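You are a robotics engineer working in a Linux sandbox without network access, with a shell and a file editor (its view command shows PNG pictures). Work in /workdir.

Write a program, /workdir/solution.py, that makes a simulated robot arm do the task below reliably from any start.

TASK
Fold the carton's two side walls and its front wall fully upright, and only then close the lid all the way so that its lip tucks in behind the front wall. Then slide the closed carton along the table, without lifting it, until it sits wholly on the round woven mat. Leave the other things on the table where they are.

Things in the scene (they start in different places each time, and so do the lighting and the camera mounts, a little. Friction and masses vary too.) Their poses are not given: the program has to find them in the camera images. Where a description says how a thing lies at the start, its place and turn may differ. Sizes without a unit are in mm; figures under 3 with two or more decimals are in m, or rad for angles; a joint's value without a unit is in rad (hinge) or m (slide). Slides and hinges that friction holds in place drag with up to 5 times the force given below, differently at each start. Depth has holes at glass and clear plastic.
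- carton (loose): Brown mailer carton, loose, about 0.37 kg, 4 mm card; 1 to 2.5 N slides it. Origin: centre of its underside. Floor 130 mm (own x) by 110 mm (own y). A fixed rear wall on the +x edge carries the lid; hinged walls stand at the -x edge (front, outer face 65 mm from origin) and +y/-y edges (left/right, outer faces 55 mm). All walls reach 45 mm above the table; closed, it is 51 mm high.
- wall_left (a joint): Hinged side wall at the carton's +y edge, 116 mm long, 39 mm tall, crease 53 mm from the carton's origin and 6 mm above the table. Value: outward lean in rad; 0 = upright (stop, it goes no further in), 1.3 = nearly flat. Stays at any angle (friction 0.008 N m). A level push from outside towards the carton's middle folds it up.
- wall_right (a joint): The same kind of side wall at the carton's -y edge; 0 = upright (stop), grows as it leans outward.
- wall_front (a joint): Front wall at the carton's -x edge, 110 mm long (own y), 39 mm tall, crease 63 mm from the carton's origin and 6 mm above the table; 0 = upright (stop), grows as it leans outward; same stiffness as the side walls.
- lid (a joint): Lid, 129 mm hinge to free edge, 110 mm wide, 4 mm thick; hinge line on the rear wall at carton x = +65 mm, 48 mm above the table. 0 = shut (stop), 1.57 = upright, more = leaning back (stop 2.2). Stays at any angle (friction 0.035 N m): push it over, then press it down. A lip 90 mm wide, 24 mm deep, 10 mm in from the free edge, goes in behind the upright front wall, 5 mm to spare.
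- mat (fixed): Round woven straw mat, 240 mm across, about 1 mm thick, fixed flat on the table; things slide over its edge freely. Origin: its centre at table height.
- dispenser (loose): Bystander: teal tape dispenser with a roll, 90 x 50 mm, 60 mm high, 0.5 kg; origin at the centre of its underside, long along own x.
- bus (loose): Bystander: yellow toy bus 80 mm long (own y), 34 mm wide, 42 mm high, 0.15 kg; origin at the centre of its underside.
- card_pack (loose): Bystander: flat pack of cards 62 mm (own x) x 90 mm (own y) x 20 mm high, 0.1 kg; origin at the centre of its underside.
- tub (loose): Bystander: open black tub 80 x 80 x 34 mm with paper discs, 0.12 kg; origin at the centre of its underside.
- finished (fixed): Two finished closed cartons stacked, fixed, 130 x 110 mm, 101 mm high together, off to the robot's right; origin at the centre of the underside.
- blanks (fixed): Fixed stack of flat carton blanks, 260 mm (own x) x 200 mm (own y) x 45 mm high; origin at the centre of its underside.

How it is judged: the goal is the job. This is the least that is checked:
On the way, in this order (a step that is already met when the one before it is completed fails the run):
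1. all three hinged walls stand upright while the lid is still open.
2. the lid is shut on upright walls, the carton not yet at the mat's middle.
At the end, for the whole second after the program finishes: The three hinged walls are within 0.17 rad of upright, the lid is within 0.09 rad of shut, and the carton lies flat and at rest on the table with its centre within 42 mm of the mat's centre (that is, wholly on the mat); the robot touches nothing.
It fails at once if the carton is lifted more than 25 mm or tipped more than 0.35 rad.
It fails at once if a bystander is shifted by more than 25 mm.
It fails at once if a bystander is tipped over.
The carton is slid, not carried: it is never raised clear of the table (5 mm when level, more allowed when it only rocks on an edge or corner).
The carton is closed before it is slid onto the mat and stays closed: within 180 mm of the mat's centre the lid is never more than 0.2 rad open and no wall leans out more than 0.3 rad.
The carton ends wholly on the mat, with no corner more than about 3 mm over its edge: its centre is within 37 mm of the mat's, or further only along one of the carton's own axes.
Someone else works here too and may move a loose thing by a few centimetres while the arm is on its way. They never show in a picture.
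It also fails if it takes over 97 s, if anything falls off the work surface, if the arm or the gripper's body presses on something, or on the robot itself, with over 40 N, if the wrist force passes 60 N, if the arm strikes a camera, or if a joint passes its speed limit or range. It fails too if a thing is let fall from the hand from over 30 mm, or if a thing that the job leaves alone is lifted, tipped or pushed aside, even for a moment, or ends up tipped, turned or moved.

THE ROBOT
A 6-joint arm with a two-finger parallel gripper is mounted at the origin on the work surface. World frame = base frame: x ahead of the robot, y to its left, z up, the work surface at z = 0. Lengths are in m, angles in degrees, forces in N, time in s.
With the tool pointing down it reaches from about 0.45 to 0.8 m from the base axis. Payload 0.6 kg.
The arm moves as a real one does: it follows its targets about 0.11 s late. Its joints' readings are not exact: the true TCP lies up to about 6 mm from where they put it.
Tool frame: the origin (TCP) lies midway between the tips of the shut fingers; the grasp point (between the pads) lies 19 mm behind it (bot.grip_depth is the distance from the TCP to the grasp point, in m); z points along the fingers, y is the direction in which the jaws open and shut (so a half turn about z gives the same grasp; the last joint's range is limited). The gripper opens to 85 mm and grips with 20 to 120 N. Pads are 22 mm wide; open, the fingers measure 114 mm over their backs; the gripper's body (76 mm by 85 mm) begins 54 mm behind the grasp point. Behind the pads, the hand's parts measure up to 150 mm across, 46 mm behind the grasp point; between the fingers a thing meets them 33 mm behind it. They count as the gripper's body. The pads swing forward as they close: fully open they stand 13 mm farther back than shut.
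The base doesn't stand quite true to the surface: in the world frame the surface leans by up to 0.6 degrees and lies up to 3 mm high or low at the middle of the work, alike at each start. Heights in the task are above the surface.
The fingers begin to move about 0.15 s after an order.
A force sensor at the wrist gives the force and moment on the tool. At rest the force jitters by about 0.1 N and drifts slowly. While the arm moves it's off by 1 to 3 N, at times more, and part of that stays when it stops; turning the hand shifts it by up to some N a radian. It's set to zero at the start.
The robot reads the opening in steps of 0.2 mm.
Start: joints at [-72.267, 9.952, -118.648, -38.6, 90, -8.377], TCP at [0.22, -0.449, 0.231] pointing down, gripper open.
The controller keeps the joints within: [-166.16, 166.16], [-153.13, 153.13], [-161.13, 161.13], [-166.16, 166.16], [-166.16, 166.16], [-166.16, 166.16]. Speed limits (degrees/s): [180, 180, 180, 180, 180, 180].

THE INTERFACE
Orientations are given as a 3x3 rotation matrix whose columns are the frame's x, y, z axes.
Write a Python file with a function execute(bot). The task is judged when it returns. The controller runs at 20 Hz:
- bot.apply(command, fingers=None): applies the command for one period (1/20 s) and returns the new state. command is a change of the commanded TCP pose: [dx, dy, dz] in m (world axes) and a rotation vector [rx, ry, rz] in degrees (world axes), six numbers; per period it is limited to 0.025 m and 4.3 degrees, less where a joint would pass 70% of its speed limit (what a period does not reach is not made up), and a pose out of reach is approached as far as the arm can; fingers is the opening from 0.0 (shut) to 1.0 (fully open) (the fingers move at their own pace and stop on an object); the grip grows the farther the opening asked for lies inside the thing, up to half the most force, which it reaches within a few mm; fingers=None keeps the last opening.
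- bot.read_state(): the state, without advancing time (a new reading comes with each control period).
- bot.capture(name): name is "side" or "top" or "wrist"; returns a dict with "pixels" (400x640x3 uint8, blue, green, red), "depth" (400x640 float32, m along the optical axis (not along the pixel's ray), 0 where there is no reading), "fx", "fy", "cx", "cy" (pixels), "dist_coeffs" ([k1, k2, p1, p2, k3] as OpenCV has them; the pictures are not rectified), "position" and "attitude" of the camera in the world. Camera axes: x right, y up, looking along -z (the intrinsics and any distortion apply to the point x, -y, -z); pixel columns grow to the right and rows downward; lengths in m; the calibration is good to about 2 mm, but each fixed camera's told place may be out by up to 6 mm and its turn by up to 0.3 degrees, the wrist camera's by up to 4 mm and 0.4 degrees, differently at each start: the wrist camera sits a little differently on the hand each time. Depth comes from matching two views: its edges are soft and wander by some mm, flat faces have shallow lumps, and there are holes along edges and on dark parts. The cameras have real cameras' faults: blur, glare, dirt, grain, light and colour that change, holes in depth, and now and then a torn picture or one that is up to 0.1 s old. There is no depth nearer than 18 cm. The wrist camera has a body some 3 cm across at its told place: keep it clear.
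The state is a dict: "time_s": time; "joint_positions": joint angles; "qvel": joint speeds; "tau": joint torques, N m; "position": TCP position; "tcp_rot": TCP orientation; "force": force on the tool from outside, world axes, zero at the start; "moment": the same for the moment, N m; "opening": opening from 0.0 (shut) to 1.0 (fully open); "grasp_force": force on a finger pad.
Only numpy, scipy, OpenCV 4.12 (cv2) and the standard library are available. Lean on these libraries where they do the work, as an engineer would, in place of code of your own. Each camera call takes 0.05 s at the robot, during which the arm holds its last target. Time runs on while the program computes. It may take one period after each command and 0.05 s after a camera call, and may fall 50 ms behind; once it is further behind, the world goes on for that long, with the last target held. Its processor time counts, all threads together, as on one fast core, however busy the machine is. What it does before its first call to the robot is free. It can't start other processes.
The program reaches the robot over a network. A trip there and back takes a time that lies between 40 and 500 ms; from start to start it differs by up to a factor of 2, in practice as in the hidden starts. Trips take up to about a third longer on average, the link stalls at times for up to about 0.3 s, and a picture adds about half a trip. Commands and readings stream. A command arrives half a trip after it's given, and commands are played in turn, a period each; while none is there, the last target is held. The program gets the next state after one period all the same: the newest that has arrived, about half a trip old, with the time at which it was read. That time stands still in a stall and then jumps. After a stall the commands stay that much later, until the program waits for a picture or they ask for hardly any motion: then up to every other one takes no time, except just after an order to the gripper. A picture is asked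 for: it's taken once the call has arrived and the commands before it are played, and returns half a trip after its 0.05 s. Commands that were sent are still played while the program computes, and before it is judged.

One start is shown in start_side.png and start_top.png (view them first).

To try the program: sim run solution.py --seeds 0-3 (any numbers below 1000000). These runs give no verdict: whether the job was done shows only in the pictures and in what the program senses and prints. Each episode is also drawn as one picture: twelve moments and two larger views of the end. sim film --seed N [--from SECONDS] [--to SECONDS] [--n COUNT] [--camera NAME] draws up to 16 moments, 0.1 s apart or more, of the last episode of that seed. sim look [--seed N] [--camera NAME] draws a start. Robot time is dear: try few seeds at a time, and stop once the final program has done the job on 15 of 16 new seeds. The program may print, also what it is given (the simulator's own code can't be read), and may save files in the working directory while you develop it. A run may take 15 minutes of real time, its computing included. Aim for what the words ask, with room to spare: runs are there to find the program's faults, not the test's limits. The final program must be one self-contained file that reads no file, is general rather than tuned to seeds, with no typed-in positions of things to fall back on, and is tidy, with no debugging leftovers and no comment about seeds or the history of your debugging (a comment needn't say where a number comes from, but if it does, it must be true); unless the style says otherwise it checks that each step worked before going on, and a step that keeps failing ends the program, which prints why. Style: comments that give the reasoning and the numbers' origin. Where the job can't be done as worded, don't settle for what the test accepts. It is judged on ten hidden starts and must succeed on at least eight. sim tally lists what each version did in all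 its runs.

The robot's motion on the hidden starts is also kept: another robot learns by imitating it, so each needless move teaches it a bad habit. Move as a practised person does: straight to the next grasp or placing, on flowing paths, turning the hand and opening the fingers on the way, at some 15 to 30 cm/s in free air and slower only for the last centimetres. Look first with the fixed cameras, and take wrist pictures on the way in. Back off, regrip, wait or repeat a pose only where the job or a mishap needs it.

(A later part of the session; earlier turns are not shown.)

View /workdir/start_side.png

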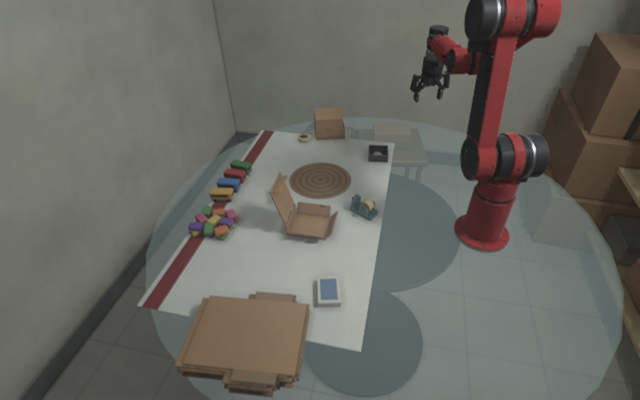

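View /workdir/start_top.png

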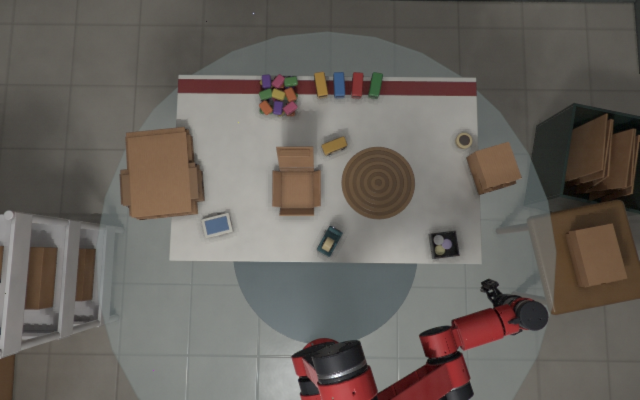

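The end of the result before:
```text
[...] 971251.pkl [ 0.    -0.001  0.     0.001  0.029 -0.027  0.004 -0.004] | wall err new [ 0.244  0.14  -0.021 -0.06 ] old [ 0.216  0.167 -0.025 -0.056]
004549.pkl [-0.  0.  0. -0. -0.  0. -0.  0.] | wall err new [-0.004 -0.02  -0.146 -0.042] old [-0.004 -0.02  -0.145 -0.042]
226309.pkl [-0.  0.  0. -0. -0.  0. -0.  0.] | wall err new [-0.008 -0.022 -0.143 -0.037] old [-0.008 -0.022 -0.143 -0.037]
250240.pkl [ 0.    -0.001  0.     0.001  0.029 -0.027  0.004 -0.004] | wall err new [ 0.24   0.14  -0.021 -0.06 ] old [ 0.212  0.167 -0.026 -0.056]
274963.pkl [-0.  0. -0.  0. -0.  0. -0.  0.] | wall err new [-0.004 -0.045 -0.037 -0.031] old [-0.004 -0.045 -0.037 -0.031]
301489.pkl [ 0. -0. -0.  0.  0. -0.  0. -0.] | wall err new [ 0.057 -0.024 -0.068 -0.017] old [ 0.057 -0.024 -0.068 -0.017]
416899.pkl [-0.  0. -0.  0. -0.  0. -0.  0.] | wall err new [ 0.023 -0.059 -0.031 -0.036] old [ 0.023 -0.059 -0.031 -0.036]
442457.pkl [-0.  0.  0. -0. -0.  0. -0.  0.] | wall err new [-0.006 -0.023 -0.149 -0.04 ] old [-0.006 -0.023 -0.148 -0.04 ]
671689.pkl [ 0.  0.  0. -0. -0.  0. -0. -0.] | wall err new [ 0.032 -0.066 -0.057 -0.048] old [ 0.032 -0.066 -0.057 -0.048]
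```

```bash
cd /workdir && cat ov.py; sim run solution.py --seeds 205; sim run solution.py --seeds 300-307
```

```text
import cv2,glob,numpy as np,sys,os,subprocess
ims=[];ends=[]
for s in map(int,sys.argv[1:]):
    p=subprocess.run(f'sim film --seed {s} --n 2 --camera top',shell=True,capture_output=True,text=True).stdout.split()[-1]
    im=cv2.imread(p,0);a,b=im[85:345,135:485],im[85:345,735:1085]
    o=cv2.resize(np.dstack([b,b,a]),None,fx=1.4,fy=1.4,interpolation=cv2.INTER_CUBIC);cv2.putText(o,str(s),(5,25),0,.8,(0,255,255),2)
    e=cv2.imread(max(glob.glob('pics/film_*_%d.png'%s),key=os.path.getmtime))[675:,:600]
    ims+=[o,cv2.resize(e,(490,364))]
ims+=[ims[0]*0]*(-len(ims)%4)
cv2.imwrite('a.png',np.vstack([np.hstack(ims[i:i+4]) for i in range(0,len(ims),4)]))
seed 205: ran (25.61 s, 0.12 s of it while the program computed)
  peaks (forces smoothed over 0.04 s; joint_speed as a share of its limit): {'wrist_N': 16.5, 'joint_speed': 0.33}; upsets: ['carton was moved 21 mm at 3.5 s']
  printed:
    done: the closed carton is 4 mm from the mat's centre
seed 205 drawn, picture: /workdir/pics/film_75_205.png
1 run
seed 300: ran (32.1 s, 0.15 s of it while the program computed)
  peaks (forces smoothed over 0.04 s; joint_speed as a share of its limit): {'wrist_N': 18.71, 'joint_speed': 0.42}; upsets: ['carton was moved 15 mm at 2.6 s']
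  printed:
    done: the closed carton is 3 mm from the mat's centre
seed 301: ran (29.78 s, 0.12 s of it while the program computed)
  peaks (forces smoothed over 0.04 s; joint_speed as a share of its limit): {'wrist_N': 21.76, 'joint_speed': 0.34}; upsets: ['carton was moved 23 mm at 2.2 s']
  printed:
    done: the closed carton is 2 mm from the mat's centre
seed 302: ran (25.65 s, 0.19 s of it while the program computed)
  peaks (forces smoothed over 0.04 s; joint_speed as a share of its limit): {'wrist_N': 17.4, 'joint_speed': 0.34}; upsets: ['carton was moved 35 mm at 1.7 s']
  printed:
    done: the closed carton is 10 mm from the mat's centre
seed 303: ran (24.85 s)
  peaks (forces smoothed over 0.04 s; joint_speed as a share of its limit): {'wrist_N': 16.9, 'joint_speed': 0.37}
  printed:
    done: the closed carton is 9 mm from the mat's centre
seed 304: ran (24.71 s)
  peaks (forces smoothed over 0.04 s; joint_speed as a share of its limit): {'wrist_N': 6.99, 'joint_speed': 0.32}
  printed:
    done: the closed carton is 5 mm from the mat's centre
seed 305: ran (24.94 s)
  peaks (forces smoothed over 0.04 s; joint_speed as a share of its limit): {'wrist_N': 13.28, 'joint_speed': 0.31}; upsets: ['carton was moved 32 mm at 2.1 s']
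  printed:
    done: the closed carton is 5 mm from the mat's centre
seed 306: ran (24.44 s, 0.05 s of it while the program computed)
  peaks (forces smoothed over 0.04 s; joint_speed as a share of its limit): {'wrist_N': 10.59, 'joint_speed': 0.35}; upsets: ['carton was moved 31 mm at 2.3 s']
  printed:
    done: the closed carton is 8 mm from the mat's centre
seed 307: ran (26.05 s, 0.15 s of it while the program computed)
  peaks (forces smoothed over 0.04 s; joint_speed as a share of its limit): {'wrist_N': 11.4, 'joint_speed': 0.3}
  printed:
    done: the closed carton is 15 mm from the mat's centre
seed 300 drawn, picture: /workdir/pics/film_83_300.png
seed 301 drawn, picture: /workdir/pics/film_83_301.png
seed 302 drawn, picture: /workdir/pics/film_83_302.png
seed 303 drawn, picture: /workdir/pics/film_83_303.png
seed 304 drawn, picture: /workdir/pics/film_83_304.png
seed 305 drawn, picture: /workdir/pics/film_83_305.png
seed 306 drawn, picture: /workdir/pics/film_83_306.png
seed 307 drawn, picture: /workdir/pics/film_83_307.png
8 run
```

```bash
cd /workdir && python3 ov.py 300 301 302 303 304 305 306 307
```

View /workdir/a.png

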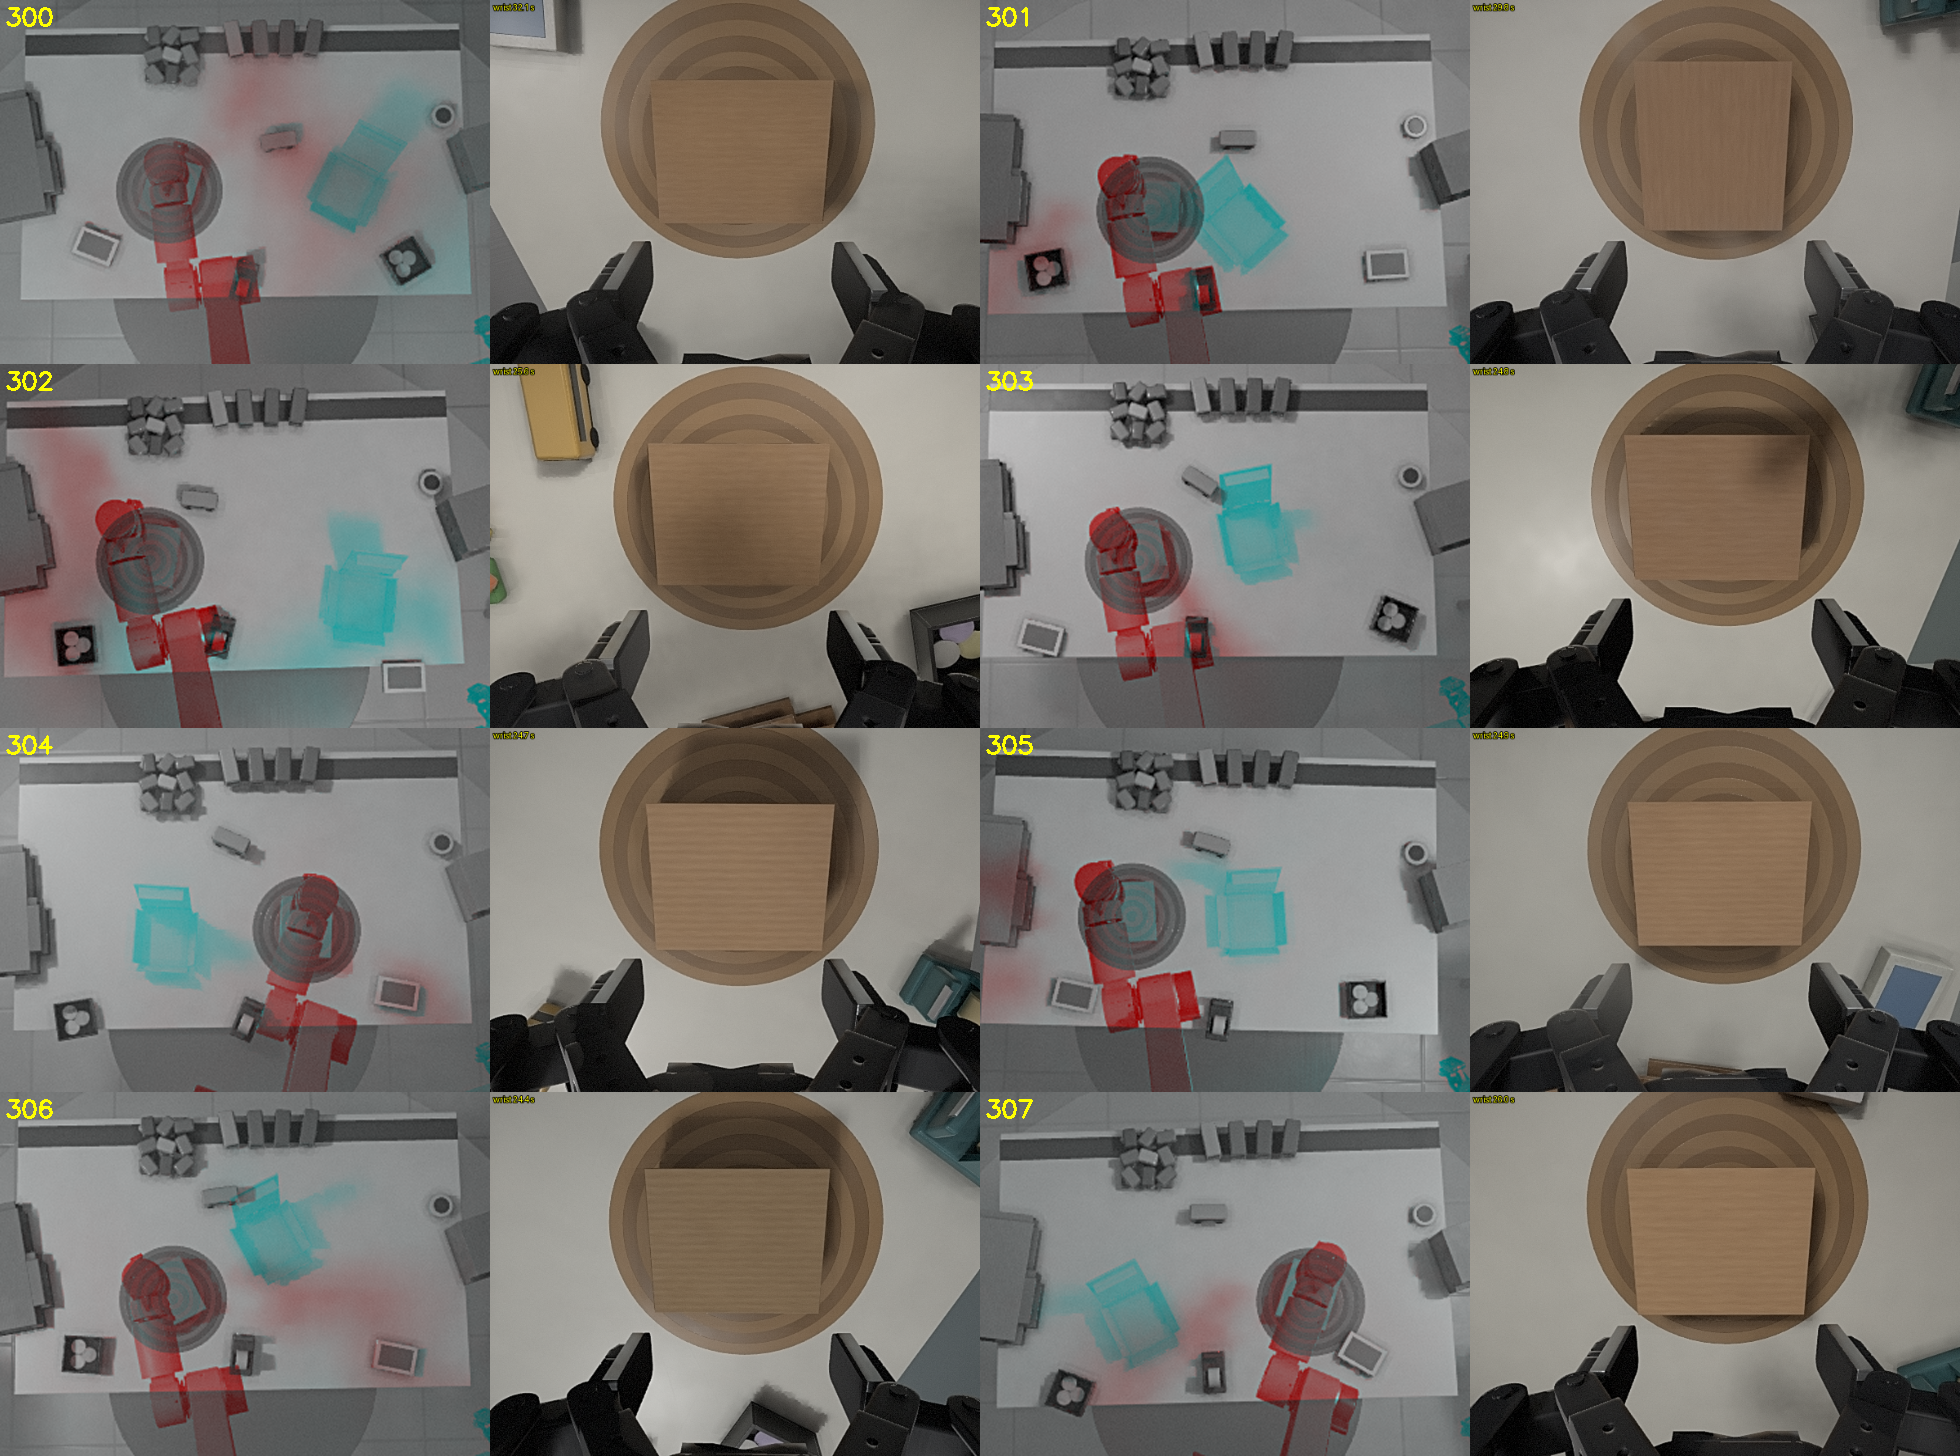

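```bash
cd /workdir && cat > ovs.py <<'E'
import cv2,numpy as np,sys,subprocess
ims=[]
for s in map(int,sys.argv[1:]):
    p=subprocess.run(f'sim film --seed {s} --n 2 --camera side',shell=True,capture_output=True,text=True).stdout.split()[-1]
    im=cv2.imread(p,0);w=im.shape[1]//2;a,b=im[:,:w],im[:,w:2*w]
    o=cv2.resize(np.dstack([b,b,a]),None,fx=1.5,fy=1.5,interpolation=cv2.INTER_CUBIC);cv2.putText(o,str(s),(5,55),0,.8,(0,255,255),2);ims.append(o)
ims+=[ims[0]*0]*(-len(ims)%2)
cv2.imwrite('b.png',np.vstack([np.hstack(ims[i:i+2]) for i in range(0,len(ims),2)]))
E
python3 ovs.py 300 301 302 303; cp $(sim film --seed 300 --from 15 --n 16 --camera top | tail -1 | awk '{print $NF}') c.png;  cp $(sim film --seed 301 --from 4 --n 16 --camera side | tail -1 | awk '{print $NF}') d.png; sim run solution.py --seeds 308-315
```

View /workdir/b.png

View /workdir/c.png

View /workdir/d.png

```text
seed 308: ran (26.77 s, 0.22 s of it while the program computed)
  peaks (forces smoothed over 0.04 s; joint_speed as a share of its limit): {'wrist_N': 11.95, 'joint_speed': 0.43}; upsets: ['carton was moved 21 mm at 1.9 s']
  printed:
    done: the closed carton is 0 mm from the mat's centre
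seed 309: ran (26.75 s, 0.17 s of it while the program computed)
  peaks (forces smoothed over 0.04 s; joint_speed as a share of its limit): {'wrist_N': 16.53, 'joint_speed': 0.34}
  printed:
    done: the closed carton is 16 mm from the mat's centre
seed 310: ran (26.17 s)
  peaks (forces smoothed over 0.04 s; joint_speed as a share of its limit): {'wrist_N': 12.48, 'joint_speed': 0.31}
  printed:
    done: the closed carton is 10 mm from the mat's centre
seed 311: ran (24.26 s, 0.05 s of it while the program computed)
  peaks (forces smoothed over 0.04 s; joint_speed as a share of its limit): {'wrist_N': 12.94, 'joint_speed': 0.3}
  printed:
    done: the closed carton is 7 mm from the mat's centre
seed 312: ran (36.27 s, 0.44 s of it while the program computed)
  peaks (forces smoothed over 0.04 s; joint_speed as a share of its limit): {'wrist_N': 19.96, 'joint_speed': 0.42}; upsets: ['carton was moved 31 mm at 4.2 s']
  printed:
    done: the closed carton is 8 mm from the mat's centre
seed 313: ran (26.34 s, 0.17 s of it while the program computed)
  peaks (forces smoothed over 0.04 s; joint_speed as a share of its limit): {'wrist_N': 15.66, 'joint_speed': 0.3}; upsets: ['carton was moved 16 mm at 2.8 s']
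  printed:
    done: the closed carton is 7 mm from the mat's centre
seed 314: ran (26.27 s, 0.07 s of it while the program computed)
  peaks (forces smoothed over 0.04 s; joint_speed as a share of its limit): {'wrist_N': 15.16, 'joint_speed': 0.35}; upsets: ['carton was moved 18 mm at 2.0 s']
  printed:
    done: the closed carton is 6 mm from the mat's centre
seed 315: ran (27.21 s, 0.17 s of it while the program computed)
  peaks (forces smoothed over 0.04 s; joint_speed as a share of its limit): {'wrist_N': 20.81, 'joint_speed': 0.33}
  printed:
    done: the closed carton is 3 mm from the mat's centre
seed 308 drawn, picture: /workdir/pics/film_91_308.png
seed 309 drawn, picture: /workdir/pics/film_91_309.png
seed 310 drawn, picture: /workdir/pics/film_91_310.png
seed 311 drawn, picture: /workdir/pics/film_91_311.png
seed 312 drawn, picture: /workdir/pics/film_91_312.png
seed 313 drawn, picture: /workdir/pics/film_91_313.png
seed 314 drawn, picture: /workdir/pics/film_91_314.png
seed 315 drawn, picture: /workdir/pics/film_91_315.png
8 run
```

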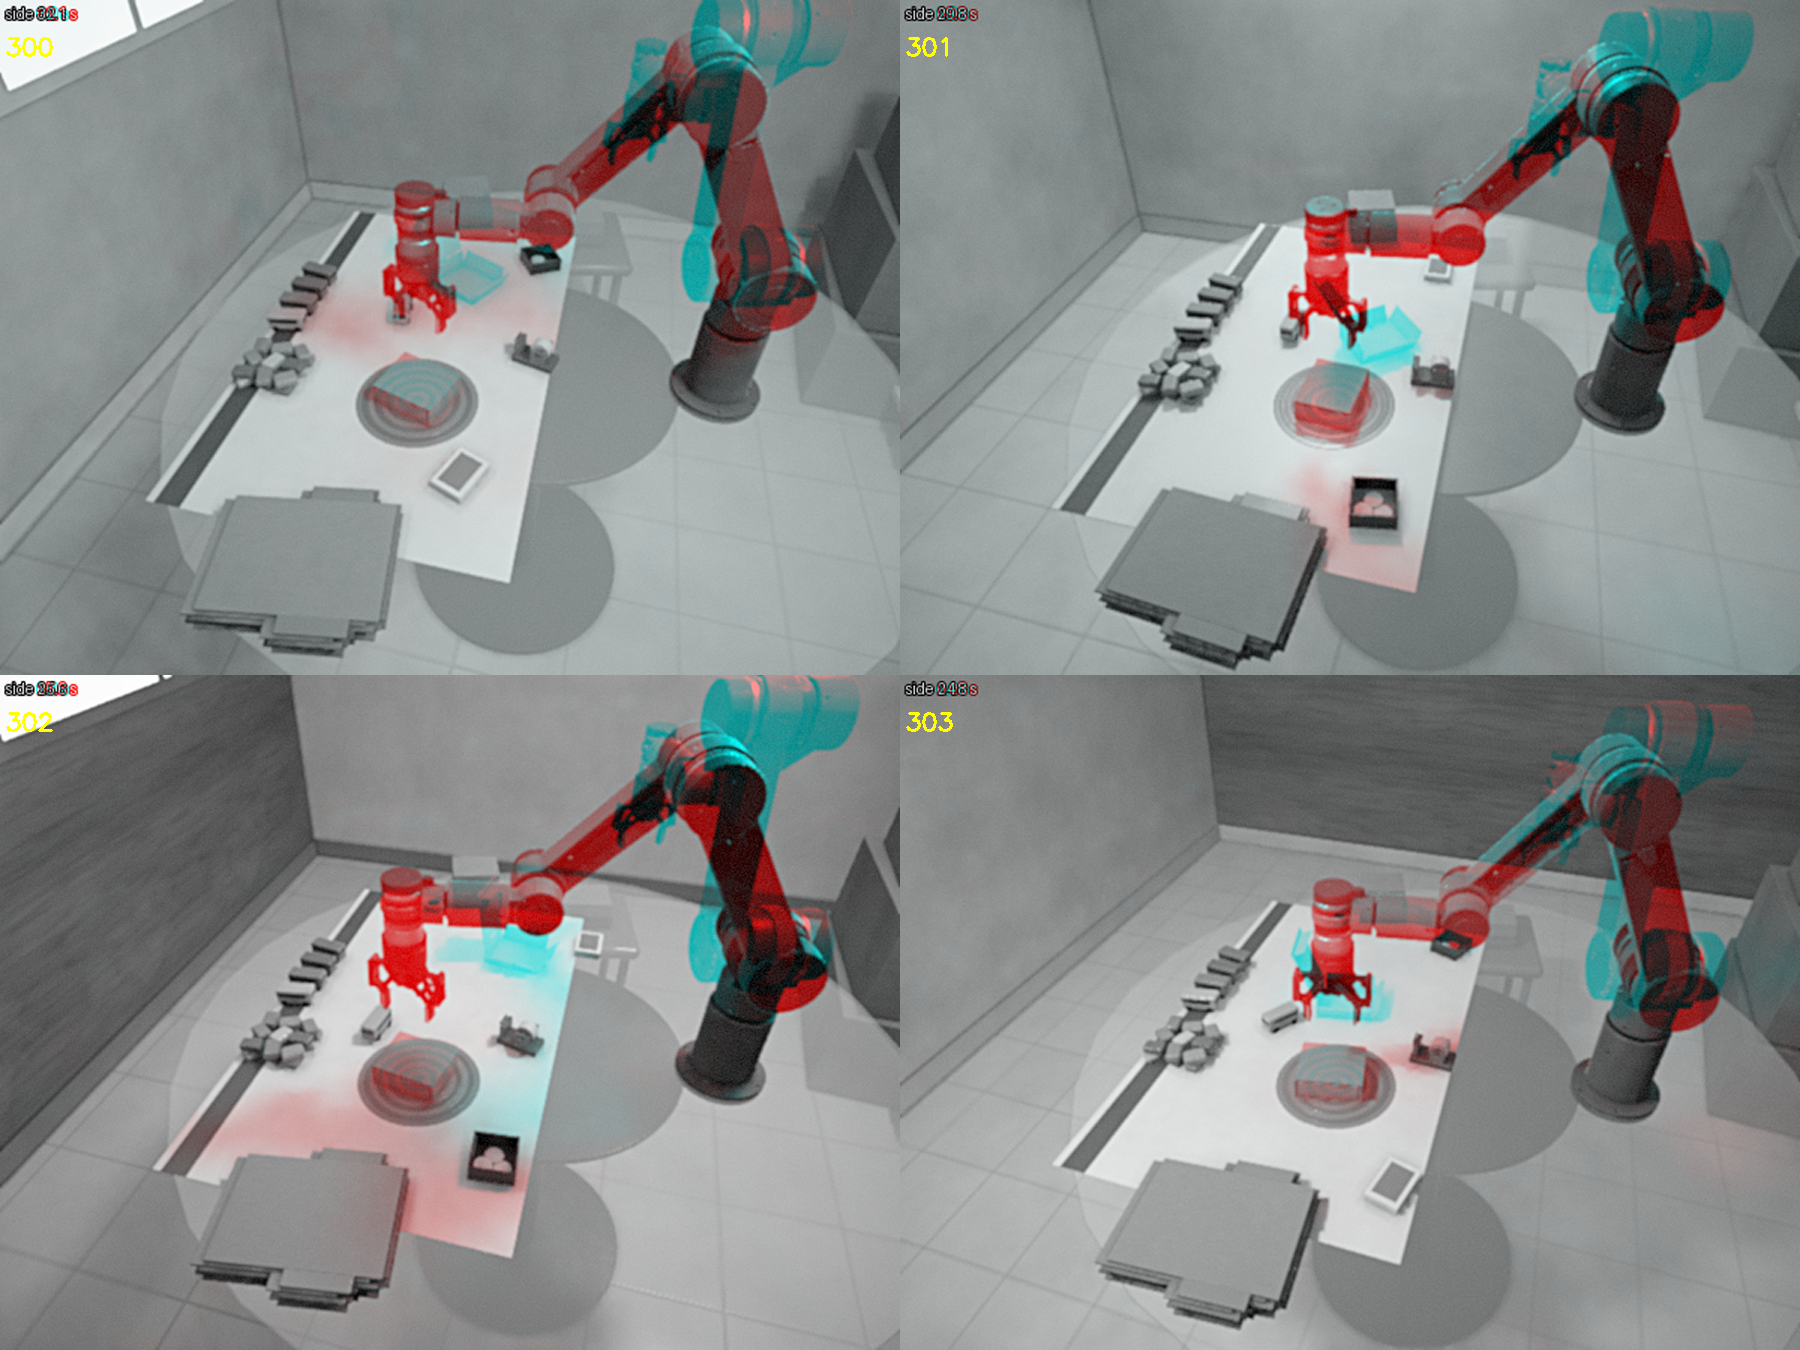

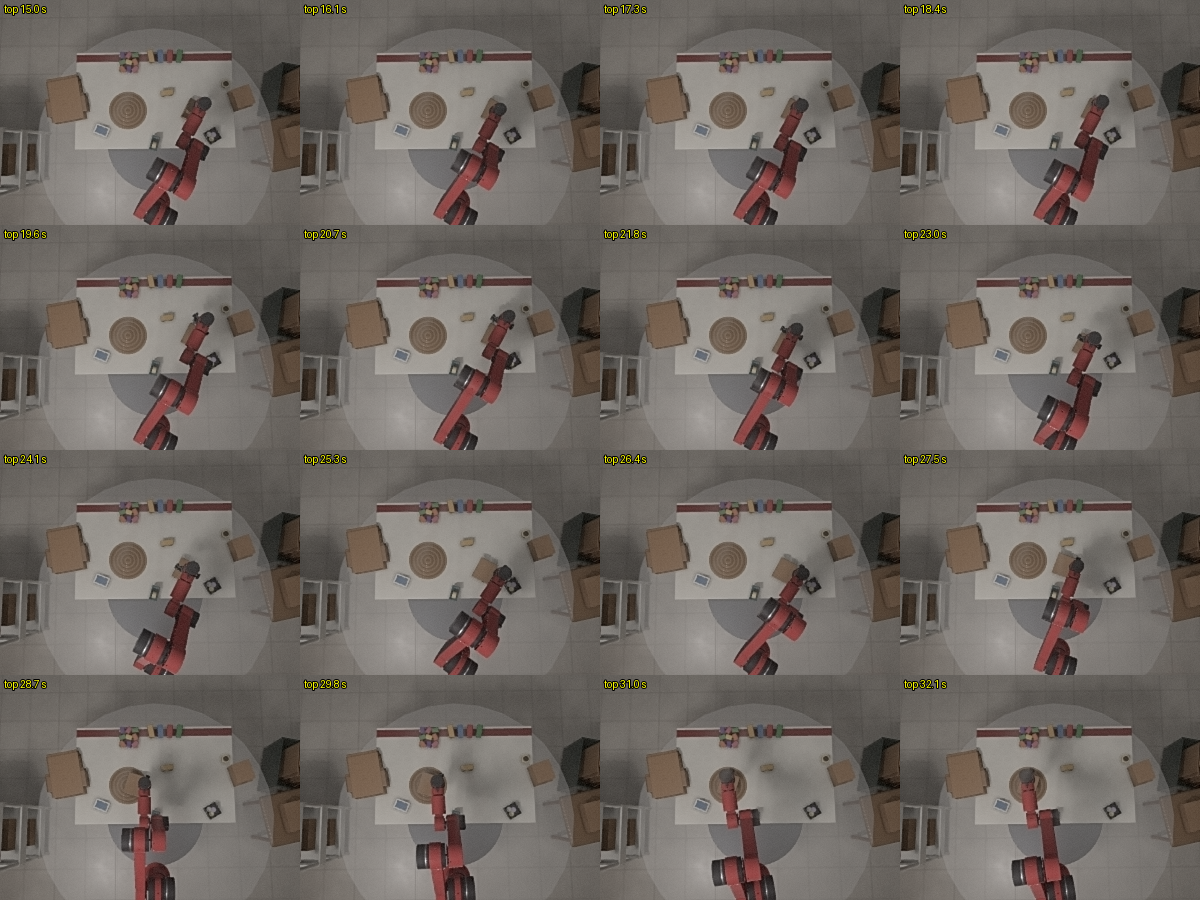

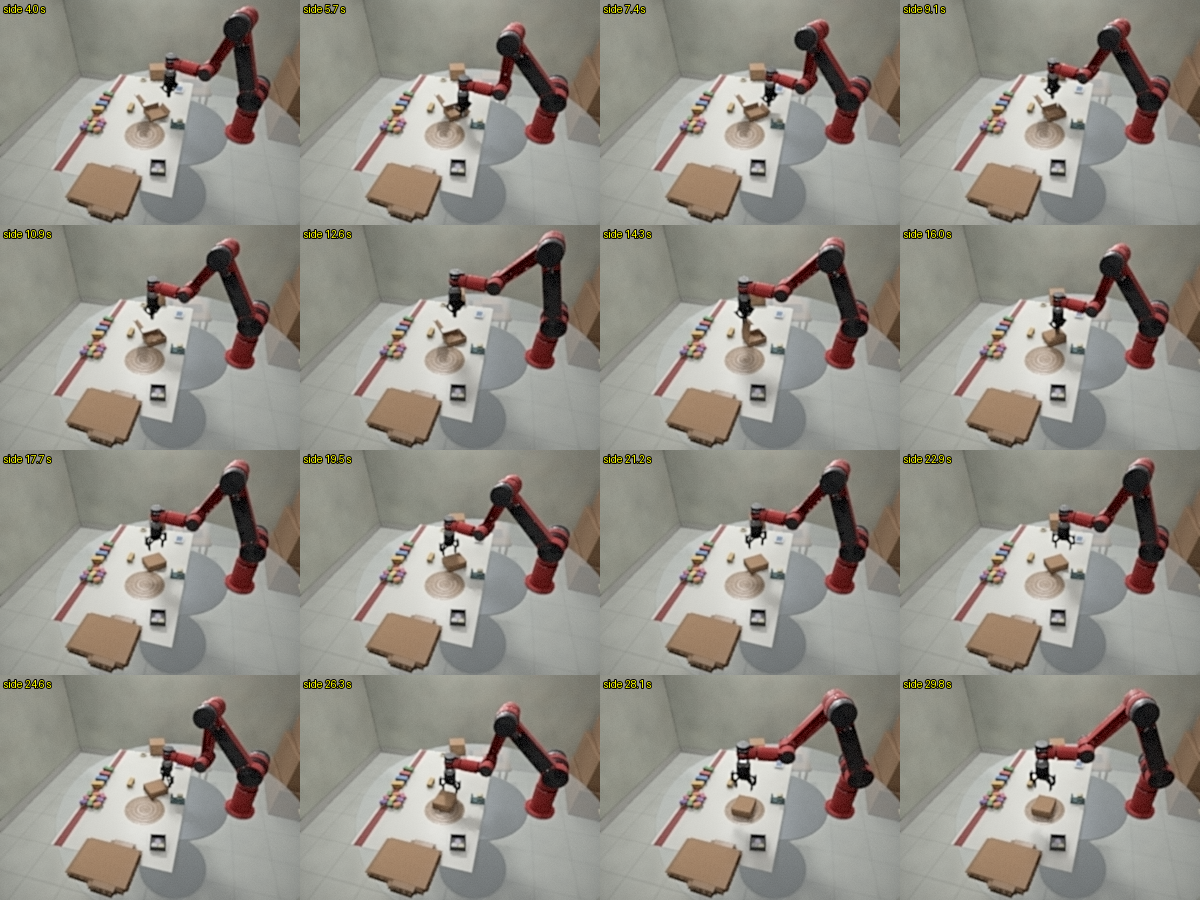

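```bash
cd /workdir && python3 ov.py 308 309 310 311 312 313 314 315; python3 ovs.py 308 309 310 311 312 313 314 315; python3 -c "
import cv2;i=cv2.imread('b.png');import numpy as np
t=[i[r*675+150:r*675+620,c*900+150:c*900+650] for r in range(4) for c in range(2)]
cv2.imwrite('b.png',np.vstack([np.hstack(t[:4]),np.hstack(t[4:])]))"; cp $(sim film --seed 312 --from 5 --n 16 --camera side | tail -1 | awk '{print $NF}') d.png
```

View /workdir/a.png

View /workdir/b.png

View /workdir/d.png

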